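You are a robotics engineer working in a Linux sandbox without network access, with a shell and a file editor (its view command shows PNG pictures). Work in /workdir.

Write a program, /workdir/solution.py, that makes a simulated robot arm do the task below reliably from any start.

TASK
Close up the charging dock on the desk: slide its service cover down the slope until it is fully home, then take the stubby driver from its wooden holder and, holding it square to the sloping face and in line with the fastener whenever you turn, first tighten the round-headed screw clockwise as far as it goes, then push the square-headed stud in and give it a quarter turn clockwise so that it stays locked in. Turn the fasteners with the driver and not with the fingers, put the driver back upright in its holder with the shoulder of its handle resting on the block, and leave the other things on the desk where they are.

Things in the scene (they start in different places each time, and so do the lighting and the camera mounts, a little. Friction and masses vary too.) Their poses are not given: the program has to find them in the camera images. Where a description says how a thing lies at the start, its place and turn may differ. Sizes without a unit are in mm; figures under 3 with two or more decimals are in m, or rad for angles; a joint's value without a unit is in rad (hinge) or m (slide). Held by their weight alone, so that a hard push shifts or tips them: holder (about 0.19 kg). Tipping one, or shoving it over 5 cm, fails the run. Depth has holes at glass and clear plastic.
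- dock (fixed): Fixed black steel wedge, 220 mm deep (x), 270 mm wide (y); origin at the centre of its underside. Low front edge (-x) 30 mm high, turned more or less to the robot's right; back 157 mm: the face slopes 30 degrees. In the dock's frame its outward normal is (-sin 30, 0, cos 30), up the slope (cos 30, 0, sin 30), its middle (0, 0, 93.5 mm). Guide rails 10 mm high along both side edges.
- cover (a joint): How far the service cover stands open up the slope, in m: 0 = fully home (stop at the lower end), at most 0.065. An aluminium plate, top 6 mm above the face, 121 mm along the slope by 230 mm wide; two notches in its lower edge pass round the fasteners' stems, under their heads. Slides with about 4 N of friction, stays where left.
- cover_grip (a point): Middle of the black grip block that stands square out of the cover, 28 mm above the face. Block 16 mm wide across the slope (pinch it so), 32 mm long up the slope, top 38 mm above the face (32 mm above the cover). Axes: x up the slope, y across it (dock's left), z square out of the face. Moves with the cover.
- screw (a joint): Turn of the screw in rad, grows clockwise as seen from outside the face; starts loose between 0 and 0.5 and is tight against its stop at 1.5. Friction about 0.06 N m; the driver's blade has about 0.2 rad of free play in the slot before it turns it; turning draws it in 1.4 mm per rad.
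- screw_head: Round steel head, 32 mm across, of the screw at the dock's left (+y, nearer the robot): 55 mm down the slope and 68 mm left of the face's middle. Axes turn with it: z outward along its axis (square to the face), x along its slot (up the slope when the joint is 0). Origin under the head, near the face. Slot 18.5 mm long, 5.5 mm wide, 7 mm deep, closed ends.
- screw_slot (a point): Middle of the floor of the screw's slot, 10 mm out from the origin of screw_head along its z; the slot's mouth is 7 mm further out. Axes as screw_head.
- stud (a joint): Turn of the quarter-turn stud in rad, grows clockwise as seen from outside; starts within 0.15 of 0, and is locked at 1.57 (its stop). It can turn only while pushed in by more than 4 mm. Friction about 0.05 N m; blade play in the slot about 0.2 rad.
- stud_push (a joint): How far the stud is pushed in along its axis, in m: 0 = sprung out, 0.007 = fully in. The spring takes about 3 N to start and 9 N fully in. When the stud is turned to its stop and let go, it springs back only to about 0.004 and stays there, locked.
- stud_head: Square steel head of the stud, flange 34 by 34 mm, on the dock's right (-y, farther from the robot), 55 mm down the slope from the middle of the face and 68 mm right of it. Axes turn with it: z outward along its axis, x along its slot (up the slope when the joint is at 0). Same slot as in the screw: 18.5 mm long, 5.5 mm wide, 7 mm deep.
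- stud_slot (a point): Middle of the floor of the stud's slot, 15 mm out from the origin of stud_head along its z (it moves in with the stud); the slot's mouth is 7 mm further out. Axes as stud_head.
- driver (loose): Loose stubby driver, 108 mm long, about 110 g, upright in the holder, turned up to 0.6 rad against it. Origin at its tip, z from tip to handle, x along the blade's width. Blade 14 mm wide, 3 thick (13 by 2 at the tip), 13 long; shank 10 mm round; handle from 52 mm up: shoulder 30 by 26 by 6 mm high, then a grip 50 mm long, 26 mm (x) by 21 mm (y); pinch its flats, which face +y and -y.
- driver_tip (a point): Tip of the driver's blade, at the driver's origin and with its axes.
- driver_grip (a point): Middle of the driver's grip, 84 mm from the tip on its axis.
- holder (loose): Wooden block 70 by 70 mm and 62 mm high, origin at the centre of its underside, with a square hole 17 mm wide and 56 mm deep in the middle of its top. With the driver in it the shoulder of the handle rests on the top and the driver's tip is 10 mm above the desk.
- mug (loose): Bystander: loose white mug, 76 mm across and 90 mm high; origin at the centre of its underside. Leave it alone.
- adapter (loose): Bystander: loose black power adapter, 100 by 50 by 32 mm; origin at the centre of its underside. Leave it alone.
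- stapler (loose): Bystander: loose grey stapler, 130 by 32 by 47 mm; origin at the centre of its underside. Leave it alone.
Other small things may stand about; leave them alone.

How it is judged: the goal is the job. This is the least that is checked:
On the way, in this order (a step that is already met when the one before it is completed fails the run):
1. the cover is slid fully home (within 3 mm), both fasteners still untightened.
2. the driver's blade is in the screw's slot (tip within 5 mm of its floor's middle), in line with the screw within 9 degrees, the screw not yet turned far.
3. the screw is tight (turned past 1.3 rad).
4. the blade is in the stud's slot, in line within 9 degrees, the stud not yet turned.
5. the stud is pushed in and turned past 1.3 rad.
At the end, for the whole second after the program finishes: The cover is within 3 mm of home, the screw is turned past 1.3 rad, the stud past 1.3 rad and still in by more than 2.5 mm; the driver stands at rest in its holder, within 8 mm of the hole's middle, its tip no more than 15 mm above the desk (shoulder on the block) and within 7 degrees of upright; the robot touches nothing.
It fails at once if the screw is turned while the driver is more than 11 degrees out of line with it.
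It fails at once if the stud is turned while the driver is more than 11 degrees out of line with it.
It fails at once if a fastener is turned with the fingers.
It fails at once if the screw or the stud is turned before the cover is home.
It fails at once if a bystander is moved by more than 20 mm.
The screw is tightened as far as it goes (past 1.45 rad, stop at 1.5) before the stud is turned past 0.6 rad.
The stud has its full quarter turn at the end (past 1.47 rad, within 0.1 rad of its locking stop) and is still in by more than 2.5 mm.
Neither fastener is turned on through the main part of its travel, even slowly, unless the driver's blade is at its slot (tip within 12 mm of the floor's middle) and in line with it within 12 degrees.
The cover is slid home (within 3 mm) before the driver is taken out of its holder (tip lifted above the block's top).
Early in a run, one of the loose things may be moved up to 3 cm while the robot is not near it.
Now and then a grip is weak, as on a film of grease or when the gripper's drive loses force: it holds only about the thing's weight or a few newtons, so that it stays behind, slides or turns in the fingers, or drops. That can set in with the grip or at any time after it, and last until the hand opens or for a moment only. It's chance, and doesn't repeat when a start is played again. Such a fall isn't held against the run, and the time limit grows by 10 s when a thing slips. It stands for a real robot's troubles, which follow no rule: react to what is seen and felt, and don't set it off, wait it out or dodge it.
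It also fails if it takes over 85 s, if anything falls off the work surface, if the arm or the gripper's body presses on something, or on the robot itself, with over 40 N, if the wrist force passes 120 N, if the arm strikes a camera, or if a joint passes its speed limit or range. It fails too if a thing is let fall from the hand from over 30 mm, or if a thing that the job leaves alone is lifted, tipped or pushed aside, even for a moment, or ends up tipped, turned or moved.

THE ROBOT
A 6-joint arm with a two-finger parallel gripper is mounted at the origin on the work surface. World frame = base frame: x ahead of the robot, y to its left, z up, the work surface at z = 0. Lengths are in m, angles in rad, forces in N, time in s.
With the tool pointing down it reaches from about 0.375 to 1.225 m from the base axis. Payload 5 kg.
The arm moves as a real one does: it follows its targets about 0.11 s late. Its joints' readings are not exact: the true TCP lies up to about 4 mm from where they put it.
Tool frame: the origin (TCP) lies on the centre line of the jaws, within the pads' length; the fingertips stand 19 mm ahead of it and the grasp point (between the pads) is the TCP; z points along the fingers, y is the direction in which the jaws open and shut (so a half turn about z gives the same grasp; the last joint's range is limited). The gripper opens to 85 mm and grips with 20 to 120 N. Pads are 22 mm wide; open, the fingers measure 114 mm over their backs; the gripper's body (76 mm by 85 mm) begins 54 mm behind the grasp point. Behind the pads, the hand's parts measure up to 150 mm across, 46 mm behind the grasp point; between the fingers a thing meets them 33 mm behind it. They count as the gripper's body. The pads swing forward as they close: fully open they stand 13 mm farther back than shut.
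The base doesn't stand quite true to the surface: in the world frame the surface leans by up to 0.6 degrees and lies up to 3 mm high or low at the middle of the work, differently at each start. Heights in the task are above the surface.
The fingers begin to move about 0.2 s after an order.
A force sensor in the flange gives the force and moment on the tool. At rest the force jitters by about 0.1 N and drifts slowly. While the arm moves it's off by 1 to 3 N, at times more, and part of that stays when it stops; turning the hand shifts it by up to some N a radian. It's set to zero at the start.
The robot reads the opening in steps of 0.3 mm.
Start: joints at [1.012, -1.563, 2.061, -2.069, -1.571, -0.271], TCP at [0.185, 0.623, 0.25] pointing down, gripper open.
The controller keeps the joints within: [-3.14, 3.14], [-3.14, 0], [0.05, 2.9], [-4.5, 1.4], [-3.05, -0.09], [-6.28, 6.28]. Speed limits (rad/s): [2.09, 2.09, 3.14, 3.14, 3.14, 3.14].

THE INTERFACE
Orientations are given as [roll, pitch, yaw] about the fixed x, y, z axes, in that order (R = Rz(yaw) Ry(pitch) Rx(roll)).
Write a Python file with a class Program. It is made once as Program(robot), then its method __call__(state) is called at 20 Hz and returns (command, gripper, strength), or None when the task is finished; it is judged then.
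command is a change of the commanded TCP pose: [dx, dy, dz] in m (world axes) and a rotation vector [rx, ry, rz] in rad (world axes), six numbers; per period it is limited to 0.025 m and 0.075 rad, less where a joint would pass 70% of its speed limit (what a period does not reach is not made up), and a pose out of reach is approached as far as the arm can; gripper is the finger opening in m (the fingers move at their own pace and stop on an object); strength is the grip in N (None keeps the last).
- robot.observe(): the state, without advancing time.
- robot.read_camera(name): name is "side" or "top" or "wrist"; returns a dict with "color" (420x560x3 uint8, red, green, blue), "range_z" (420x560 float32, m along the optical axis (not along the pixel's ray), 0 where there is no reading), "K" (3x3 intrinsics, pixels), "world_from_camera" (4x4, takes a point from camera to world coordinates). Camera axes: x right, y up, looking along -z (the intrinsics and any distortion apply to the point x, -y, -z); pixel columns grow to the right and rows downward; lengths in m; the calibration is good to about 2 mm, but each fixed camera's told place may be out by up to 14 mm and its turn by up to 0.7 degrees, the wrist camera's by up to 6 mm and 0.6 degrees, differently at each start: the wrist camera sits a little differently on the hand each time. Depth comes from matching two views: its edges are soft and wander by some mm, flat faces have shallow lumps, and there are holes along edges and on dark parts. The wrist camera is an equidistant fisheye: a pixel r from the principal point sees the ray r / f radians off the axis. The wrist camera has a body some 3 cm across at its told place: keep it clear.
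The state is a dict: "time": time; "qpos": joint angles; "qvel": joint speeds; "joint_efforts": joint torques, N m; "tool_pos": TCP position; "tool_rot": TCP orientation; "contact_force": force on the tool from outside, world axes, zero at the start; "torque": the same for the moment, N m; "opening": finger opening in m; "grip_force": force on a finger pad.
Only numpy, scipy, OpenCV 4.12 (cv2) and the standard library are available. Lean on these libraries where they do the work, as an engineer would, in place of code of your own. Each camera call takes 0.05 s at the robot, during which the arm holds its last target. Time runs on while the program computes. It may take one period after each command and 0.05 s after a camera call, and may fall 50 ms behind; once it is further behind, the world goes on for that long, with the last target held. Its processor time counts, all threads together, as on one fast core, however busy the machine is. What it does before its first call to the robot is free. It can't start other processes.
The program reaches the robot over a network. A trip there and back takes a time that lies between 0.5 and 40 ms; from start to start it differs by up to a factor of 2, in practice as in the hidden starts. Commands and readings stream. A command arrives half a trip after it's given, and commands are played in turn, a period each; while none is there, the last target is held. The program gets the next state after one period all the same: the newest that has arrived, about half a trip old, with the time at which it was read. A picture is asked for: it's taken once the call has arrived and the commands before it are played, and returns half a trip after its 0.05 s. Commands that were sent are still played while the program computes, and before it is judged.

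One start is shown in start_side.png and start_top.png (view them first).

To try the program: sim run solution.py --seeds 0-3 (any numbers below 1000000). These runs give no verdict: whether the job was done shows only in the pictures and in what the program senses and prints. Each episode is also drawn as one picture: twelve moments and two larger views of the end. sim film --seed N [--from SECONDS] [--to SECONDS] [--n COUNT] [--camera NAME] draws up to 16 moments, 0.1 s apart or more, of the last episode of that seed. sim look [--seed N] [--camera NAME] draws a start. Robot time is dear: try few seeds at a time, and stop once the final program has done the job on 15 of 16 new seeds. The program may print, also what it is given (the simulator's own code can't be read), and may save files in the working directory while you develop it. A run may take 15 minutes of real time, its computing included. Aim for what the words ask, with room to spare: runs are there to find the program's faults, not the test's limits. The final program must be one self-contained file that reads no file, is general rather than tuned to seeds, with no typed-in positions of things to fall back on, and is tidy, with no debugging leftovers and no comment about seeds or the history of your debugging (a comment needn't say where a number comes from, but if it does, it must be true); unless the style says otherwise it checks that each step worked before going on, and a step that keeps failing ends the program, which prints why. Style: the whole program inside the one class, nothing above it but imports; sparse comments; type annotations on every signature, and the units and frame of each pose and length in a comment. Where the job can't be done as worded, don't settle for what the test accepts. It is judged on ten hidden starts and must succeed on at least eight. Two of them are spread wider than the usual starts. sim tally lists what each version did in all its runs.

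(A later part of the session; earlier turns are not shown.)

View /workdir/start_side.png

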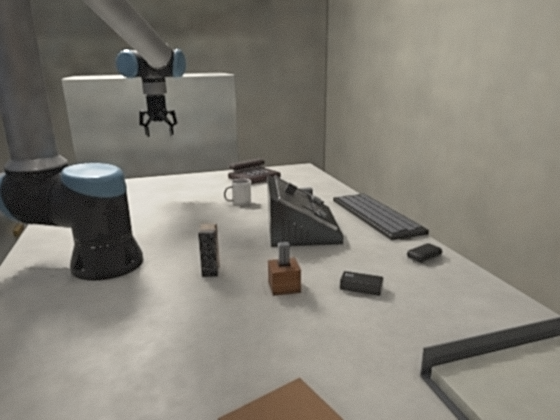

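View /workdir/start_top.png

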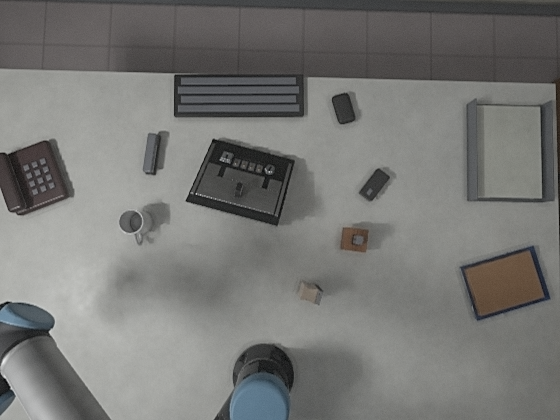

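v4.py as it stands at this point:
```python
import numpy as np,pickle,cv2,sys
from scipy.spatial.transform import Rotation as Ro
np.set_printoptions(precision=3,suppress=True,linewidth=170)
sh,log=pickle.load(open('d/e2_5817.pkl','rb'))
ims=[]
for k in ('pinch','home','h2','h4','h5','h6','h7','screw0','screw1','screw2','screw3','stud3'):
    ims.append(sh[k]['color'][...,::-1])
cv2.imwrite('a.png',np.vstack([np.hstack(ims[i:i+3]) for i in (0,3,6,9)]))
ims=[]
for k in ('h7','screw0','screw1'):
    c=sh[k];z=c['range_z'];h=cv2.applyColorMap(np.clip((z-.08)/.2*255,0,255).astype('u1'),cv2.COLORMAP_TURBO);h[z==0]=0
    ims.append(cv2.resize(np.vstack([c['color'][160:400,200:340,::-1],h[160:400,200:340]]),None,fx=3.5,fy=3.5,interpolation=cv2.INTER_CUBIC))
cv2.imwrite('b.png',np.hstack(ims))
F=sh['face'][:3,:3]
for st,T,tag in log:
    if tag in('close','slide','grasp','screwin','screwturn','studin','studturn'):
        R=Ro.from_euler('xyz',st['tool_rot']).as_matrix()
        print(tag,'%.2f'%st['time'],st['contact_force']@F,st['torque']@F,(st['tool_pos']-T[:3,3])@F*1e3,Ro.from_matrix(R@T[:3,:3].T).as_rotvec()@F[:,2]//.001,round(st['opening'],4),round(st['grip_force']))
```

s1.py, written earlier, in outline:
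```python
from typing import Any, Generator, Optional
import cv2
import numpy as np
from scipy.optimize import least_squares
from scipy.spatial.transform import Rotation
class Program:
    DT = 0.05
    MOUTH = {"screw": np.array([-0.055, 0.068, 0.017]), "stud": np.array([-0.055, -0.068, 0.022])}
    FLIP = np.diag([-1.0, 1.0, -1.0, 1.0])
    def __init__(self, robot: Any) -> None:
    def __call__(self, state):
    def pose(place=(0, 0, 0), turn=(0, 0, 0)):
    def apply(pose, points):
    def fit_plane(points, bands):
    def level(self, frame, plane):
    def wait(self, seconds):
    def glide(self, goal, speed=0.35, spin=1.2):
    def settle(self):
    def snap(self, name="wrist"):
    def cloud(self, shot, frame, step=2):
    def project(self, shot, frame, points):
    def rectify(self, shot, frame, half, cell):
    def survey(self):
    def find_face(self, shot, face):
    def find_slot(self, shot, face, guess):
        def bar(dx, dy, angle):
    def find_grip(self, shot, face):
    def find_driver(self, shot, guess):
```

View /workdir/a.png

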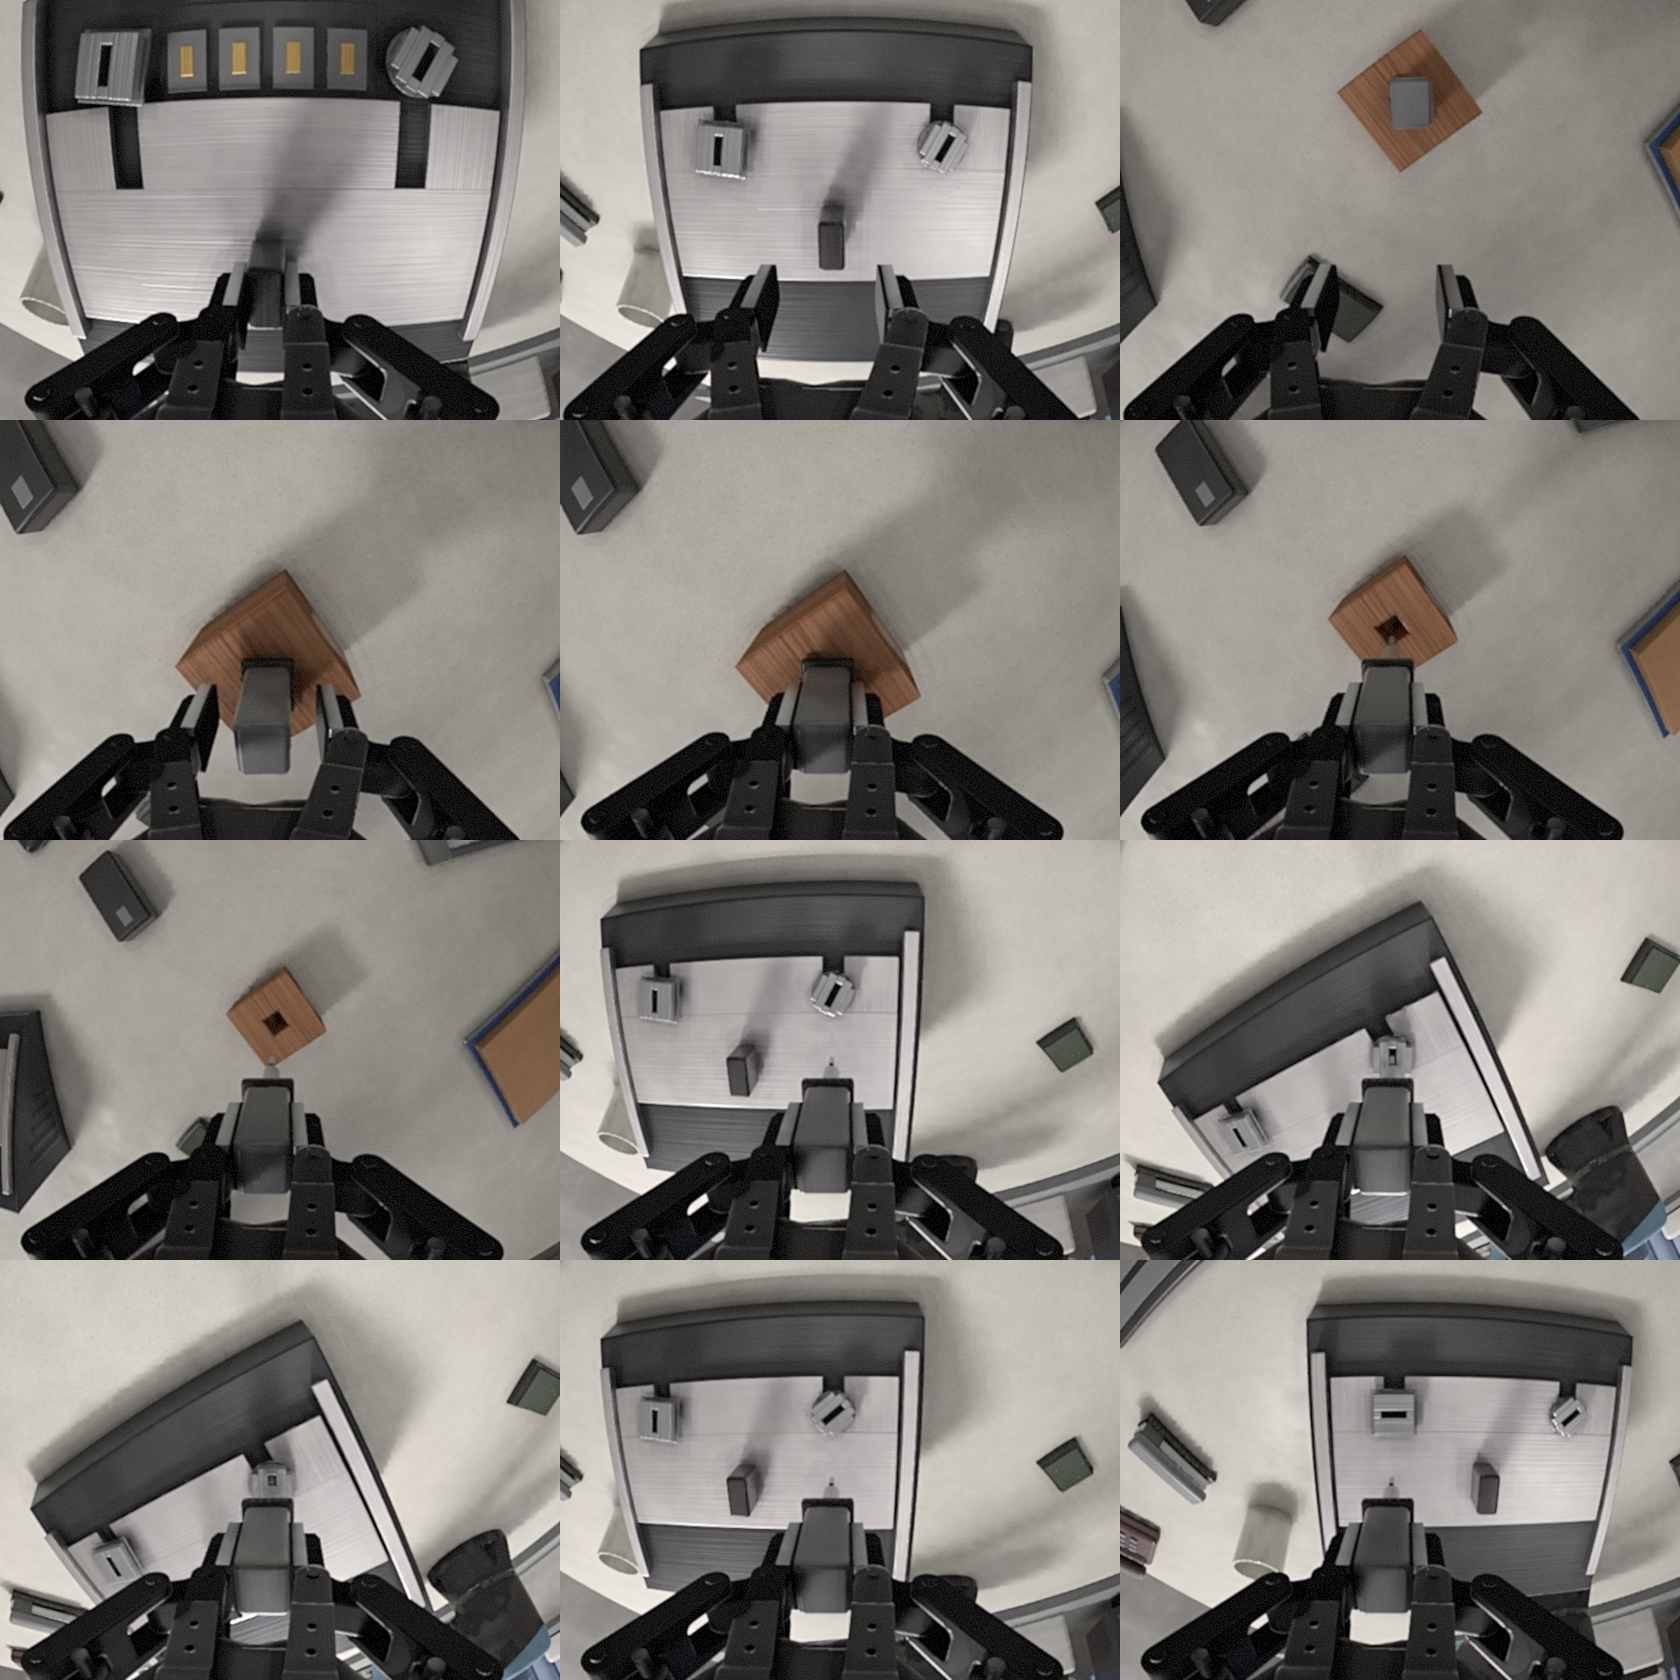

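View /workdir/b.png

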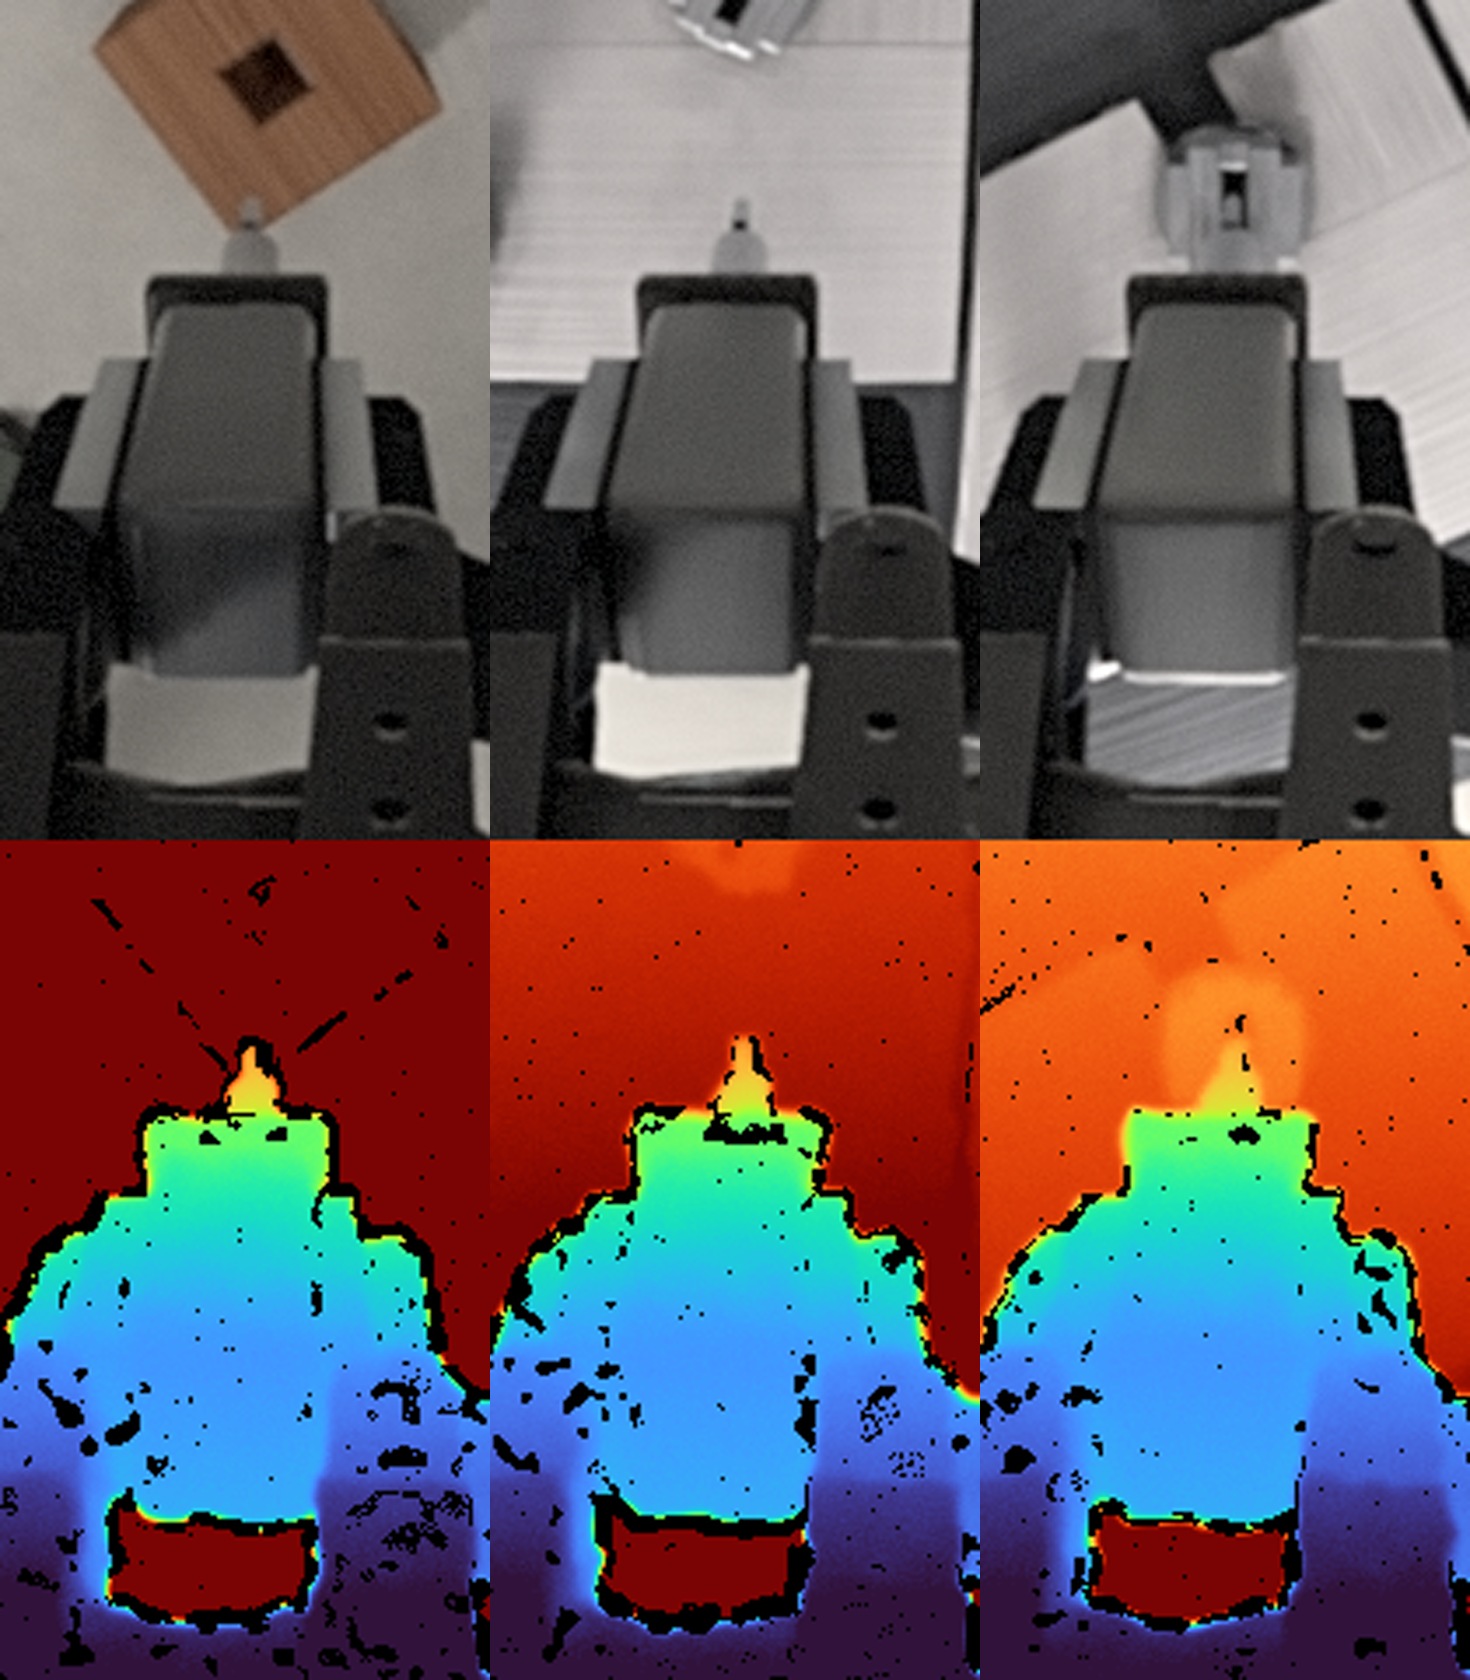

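```bash
cd /workdir; sed -i "s/e2_5817/e2_5571/" v4.py; python3 v4.py > o.txt;grep screwin o.txt | head -2; grep screwturn o.txt | awk 'NR%2==0'; grep studturn o.txt | awk 'NR%8==0 || NR>92'
```

```text
screwin 29.85 [ 5.769 -1.6   -1.775] [-0.026  1.144 -0.03 ] [ 0.016 -0.002 -0.089] 0.0 0.0199 97
screwin 29.95 [ 5.559 -1.798 -1.947] [-0.029  1.144 -0.03 ] [ 0.005 -0.002 -0.083] 0.0 0.0199 97
screwturn 32.35 [ 8.228 -2.641  8.663] [-0.295  0.382 -0.026] [-0.208  0.098  0.489] 19.0 0.0199 98
screwturn 32.45 [ 6.614 -2.568  4.601] [-0.116  0.955 -0.023] [-0.159  0.062  0.586] 51.0 0.0199 98
screwturn 32.55 [ 6.202 -2.036  4.333] [-0.034  1.133 -0.02 ] [-0.19   0.085  0.591] 59.0 0.0199 98
screwturn 32.65 [ 5.662 -1.851  4.333] [-0.024  1.14  -0.024] [-0.199  0.092  0.588] 61.0 0.0199 98
screwturn 32.75 [ 7.18  -2.06   4.728] [-0.017  1.154 -0.033] [-0.196  0.103  0.595] 61.0 0.0199 98
screwturn 32.85 [ 6.488 -2.576  5.021] [-0.021  1.137 -0.031] [-0.194  0.089  0.623] 61.0 0.0199 98
screwturn 32.95 [ 7.211 -3.472  5.415] [-0.027  1.138 -0.043] [-0.204  0.098  0.675] 61.0 0.0199 98
screwturn 33.05 [ 7.306 -3.017  5.685] [ 0.11   1.054 -0.015] [-0.2    0.128  0.72 ] 61.0 0.0199 98
screwturn 33.15 [ 7.583 -3.5    5.677] [0.12  1.038 0.045] [-0.218  0.135  0.763] 61.0 0.0199 98
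screwturn 33.25 [ 7.776 -2.796  7.232] [0.147 0.922 0.123] [-0.222  0.145  0.804] 61.0 0.0199 98
screwturn 33.35 [ 7.172 -3.439  6.144] [0.164 1.094 0.211] [-0.246  0.159  0.856] 61.0 0.0199 99
screwturn 33.45 [ 6.687 -3.959  7.495] [0.14  1.079 0.23 ] [-0.26   0.157  0.905] 61.0 0.0199 99
screwturn 33.55 [ 7.629 -5.116  7.052] [0.122 1.029 0.245] [-0.268  0.167  0.953] 61.0 0.0199 99
screwturn 33.65 [ 7.582 -4.902  8.238] [0.109 0.98  0.268] [-0.281  0.176  1.004] 61.0 0.0199 99
screwturn 33.75 [ 7.64  -5.071  7.895] [0.083 0.924 0.285] [-0.284  0.171  1.035] 61.0 0.0199 99
screwturn 33.85 [ 5.898 -4.768  8.719] [0.173 1.391 0.302] [-0.346  0.191  1.087] 61.0 0.0199 99
screwturn 33.95 [ 6.437 -4.324  8.391] [0.194 1.388 0.323] [-0.369  0.198  1.129] 61.0 0.0199 99
screwturn 34.05 [ 6.961 -4.86   8.978] [0.19  1.332 0.343] [-0.375  0.212  1.18 ] 61.0 0.0199 99
screwturn 34.15 [ 6.801 -5.674  9.313] [0.175 1.261 0.368] [-0.38   0.212  1.216] 61.0 0.0199 99
screwturn 34.25 [ 7.687 -5.575 10.379] [0.169 1.226 0.379] [-0.392  0.216  1.27 ] 61.0 0.0199 100
screwturn 34.35 [ 6.876 -5.316 10.55 ] [0.169 1.176 0.402] [-0.401  0.219  1.311] 61.0 0.0199 100
screwturn 34.45 [ 7.135 -6.776 11.224] [0.143 1.1   0.419] [-0.405  0.225  1.348] 61.0 0.0199 100
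screwturn 34.55 [ 7.397 -7.188 11.984] [0.117 1.036 0.438] [-0.407  0.229  1.403] 61.0 0.0199 100
screwturn 34.65 [ 8.002 -6.979 12.798] [0.104 0.969 0.459] [-0.413  0.23   1.445] 61.0 0.0199 100
screwturn 34.75 [ 7.939 -6.991 12.268] [0.081 0.886 0.484] [-0.417  0.23   1.488] 61.0 0.0199 100
screwturn 34.85 [ 7.943 -7.582 12.829] [0.063 0.834 0.505] [-0.416  0.228  1.532] 61.0 0.0199 100
screwturn 34.95 [11.714 -9.568 15.205] [-0.699 -0.491  0.511] [-0.282  0.124  1.522] 61.0 0.0199 101
screwturn 35.05 [ 11.708 -10.68   15.611] [-0.895 -0.682  0.538] [-0.24  0.06  1.56] 61.0 0.0199 101
screwturn 35.15 [ 11.849 -10.976  16.506] [-0.999 -0.734  0.54 ] [-0.234  0.034  1.597] 61.0 0.0199 101
screwturn 35.25 [ 12.316 -11.665  16.541] [-1.1   -0.845  0.555] [-0.235  0.024  1.58 ] 22.0 0.0199 101
screwturn 35.35 [ 12.071 -12.313  16.918] [-1.149 -0.917  0.573] [-0.226  0.012  1.579] 4.0 0.0199 101
screwturn 35.45 [ 12.684 -12.54   17.036] [-1.149 -0.925  0.578] [-0.225  0.006  1.571] 1.0 0.0199 101
studturn 44.27 [ 5.044 -0.762 10.752] [-0.004  1.154  0.002] [-0.446  0.077  1.356] 61.0 0.0199 100
studturn 44.67 [ 5.202  0.517 10.574] [0.566 1.046 0.017] [-0.44   0.169  1.357] 61.0 0.0199 100
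studturn 45.08 [ 6.812 -0.756 11.004] [0.518 1.019 0.022] [-0.439  0.181  1.356] 61.0 0.0199 100
studturn 45.48 [ 7.516 -1.895 12.238] [0.483 0.999 0.015] [-0.429  0.168  1.353] 61.0 0.0199 100
studturn 45.88 [ 8.109 -2.307 11.298] [ 0.45   0.985 -0.002] [-0.433  0.171  1.346] 61.0 0.0199 100
studturn 46.27 [ 8.004 -3.709 11.563] [ 0.425  0.981 -0.016] [-0.434  0.165  1.344] 61.0 0.0199 100
studturn 46.67 [ 8.026 -5.416 11.138] [ 0.403  0.999 -0.036] [-0.432  0.159  1.353] 61.0 0.0199 100
studturn 47.08 [ 7.514 -7.199 11.462] [ 0.383  1.005 -0.052] [-0.432  0.164  1.354] 61.0 0.0199 100
studturn 47.48 [ 7.413 -7.207 11.999] [ 0.379  1.02  -0.065] [-0.434  0.162  1.35 ] 61.0 0.0199 100
studturn 47.88 [ 6.881 -9.39  11.915] [ 0.318  0.995 -0.079] [-0.436  0.148  1.35 ] 61.0 0.0199 100
studturn 48.27 [ 6.465 -9.223 11.552] [ 0.321  1.026 -0.1  ] [-0.438  0.153  1.348] 61.0 0.0199 100
studturn 48.52 [ 5.065 -9.697 12.05 ] [ 0.319  1.035 -0.102] [-0.435  0.151  1.346] 61.0 0.0199 100
studturn 48.58 [ 5.215 -9.606 11.705] [ 0.315  1.041 -0.107] [-0.431  0.147  1.352] 61.0 0.0199 100
studturn 48.62 [  5.847 -10.402  10.895] [ 0.31   1.044 -0.116] [-0.438  0.147  1.362] 61.0 0.0199 100
studturn 48.67 [ 5.058 -9.821 10.715] [ 0.307  1.05  -0.11 ] [-0.438  0.155  1.355] 61.0 0.0199 100
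studturn 48.73 [  5.097 -10.449  11.195] [ 0.31   1.052 -0.109] [-0.435  0.141  1.349] 61.0 0.0199 100
studturn 48.77 [  4.302 -10.617  11.524] [ 0.309  1.06  -0.108] [-0.439  0.149  1.348] 61.0 0.0199 100
studturn 48.83 [  5.109 -10.81   11.469] [ 0.307  1.052 -0.105] [-0.438  0.147  1.347] 41.0 0.0199 100
studturn 48.88 [  4.936 -10.838  11.693] [ 0.182  0.993 -0.086] [-0.434  0.135  1.346] 22.0 0.0199 100
studturn 48.92 [  4.844 -11.458  11.611] [ 0.175  0.998 -0.065] [-0.428  0.122  1.351] 10.0 0.0199 100
studturn 48.98 [  5.052 -11.147  12.024] [ 0.178  0.999 -0.056] [-0.424  0.117  1.349] 4.0 0.0199 100
studturn 49.02 [  4.89  -10.628  12.066] [ 0.127  0.985 -0.054] [-0.427  0.111  1.344] 2.0 0.0199 100
studturn 49.08 [  4.902 -11.215  11.915] [ 0.133  0.994 -0.054] [-0.424  0.115  1.347] 0.0 0.0199 100
```

```bash
cd /workdir; cat > t2.py <<'E'
import pickle,numpy as np,cv2,time
from s1 import Program
from scipy.optimize import least_squares
np.set_printoptions(precision=2,suppress=True,linewidth=150)
class Rb:
    def read_camera(s,n): return dict(s.c)
def sdf(q,p):
    c,s=np.cos(q[2]),np.sin(q[2]);dx=p[:,0]-q[0];dz=p[:,1]-q[1]
    a=np.abs(c*dx-s*dz);b=s*dx+c*dz
    out=[]
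    for ha,mid,hb in((.013,.001,.025),(.015,.029,.003),(.005,.058,.026)):
        u,v=a-ha,np.abs(b-mid)-hb
        out.append(np.hypot(np.maximum(u,0),np.maximum(v,0))+np.minimum(np.maximum(u,v),0))
    return np.min(out,0)
ims=[]
for f in ('5817','5571'):
    sh,log=pickle.load(open(f'd/e2_{f}.pkl','rb'))
    r=Rb();P=Program(r);P.tool=np.eye(4);P.mount_fix=sh['fix']
    im=np.zeros((900,600,3),'u1')
    for k in 'h4 h5 h6 h7 screw0 screw1 screw2 screw3 stud0 stud1 stud2 stud3'.split():
        r.c=sh[k];s=P.snap();p=P.cloud(s,sh[k]['tool'],1)
        p=p[(abs(p[:,1])<.006)&(abs(p[:,0])<.04)&(p[:,2]>-.032)&(p[:,2]<.09)][:,[0,2]]
        if k in('h7','screw0'):
            for x,z in p: cv2.circle(im,(int(300+x*7000),int(250+z*7000)),1,(0,255,0) if k=='h7' else (0,128,255))
        p=p[p[:,1]<.05]
        t=time.time();o=least_squares(sdf,[0,0,0],args=(p,),loss='cauchy',f_scale=.0005,x_scale=[.001,.001,.03])
        q=o.x;print(k,len(p),q*[1e3,1e3,57.3],'tip',1e3*np.array([q[0]+.084*np.sin(q[2]),q[1]+.084*np.cos(q[2])]),(abs(o.fun)<.001).mean().round(2),round(time.time()-t,3))
    ims.append(im)
    face=sh['face']
    for k in('cal0','pinch','home'):
        r.c=sh[k];s=P.snap();g=P.rectify(s,face@P.pose((0,0,.006)),.13,.0005).mean(2)
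        for lo,hi in((-.04,.04),(.09,.105)):
            pr=g[260+int(lo/.0005):260+int(hi/.0005)].mean(0);d=np.gradient(cv2.GaussianBlur(pr,(0,0),1.5).ravel());print(k,(d[40:].argmax()-220)*.5,(d[200:490].argmin()-60)*.5,end='; ')
        print()
cv2.imwrite('a.png',np.hstack(ims))
E
python3 t2.py
```

View /workdir/a.png

```text
h4 4860 [-0.17  1.32  0.47] tip [ 0.53 85.32] 0.69 0.022
h5 4807 [-0.15  1.53  0.21] tip [ 0.16 85.53] 0.69 0.013
h6 3523 [-0.09  1.47  0.37] tip [ 0.44 85.47] 0.91 0.014
h7 3458 [-0.11  1.52 -0.15] tip [-0.32 85.52] 0.92 0.014
screw0 3422 [-0.09  1.46 -0.41] tip [-0.69 85.46] 0.91 0.013
screw1 3492 [-0.12  1.51 -0.4 ] tip [-0.7  85.51] 0.91 0.008
screw2 3485 [-0.2   1.52 -0.55] tip [-1.01 85.52] 0.9 0.026
screw3 3491 [-0.13  1.48 -0.29] tip [-0.55 85.48] 0.91 0.018
stud0 3500 [-0.17  1.49 -0.19] tip [-0.45 85.49] 0.92 0.019
stud1 3432 [-0.07  1.51 -0.3 ] tip [-0.5  85.51] 0.92 0.016
stud2 3500 [-0.15  1.48 -0.19] tip [-0.42 85.48] 0.91 0.02
stud3 3467 [-0.13  1.51 -0.67] tip [-1.11 85.5 ] 0.91 0.017
cal0 -37.5 85.5; cal0 -37.0 27.0; 
pinch -38.5 46.5; pinch -38.0 83.5; 
home -82.5 40.0; home -82.5 39.5; 
h4 4626 [-0.29  2.02  0.54] tip [ 0.5  86.02] 0.7 0.024
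h5 4642 [-0.31  2.36  0.72] tip [ 0.75 86.36] 0.7 0.026
h6 3430 [-0.49  2.27 -0.14] tip [-0.7  86.27] 0.89 0.015
h7 3433 [-0.36  2.3  -0.39] tip [-0.93 86.3 ] 0.92 0.019
screw0 3379 [-0.31  2.33 -0.15] tip [-0.52 86.33] 0.9 0.023
screw1 3433 [-0.25  2.34  0.02] tip [-0.22 86.34] 0.9 0.013
screw2 3430 [-0.43  2.29 -0.51] tip [-1.17 86.29] 0.92 0.014
screw3 3421 [-0.34  2.33  0.23] tip [-0.01 86.33] 0.92 0.016
stud0 3400 [-0.34  2.29 -0.27] tip [-0.74 86.29] 0.93 0.018
stud1 3432 [-0.21  2.34  0.09] tip [-0.08 86.34] 0.9 0.013
stud2 3478 [-0.34  2.27 -0.43] tip [-0.97 86.26] 0.9 0.015
stud3 3435 [-0.37  2.35  0.21] tip [-0.06 86.34] 0.92 0.015
cal0 -28.5 93.5; cal0 -28.0 78.0; 
pinch -29.5 13.0; pinch -29.0 91.5; 
home -82.0 39.5; home -81.5 39.5;
```

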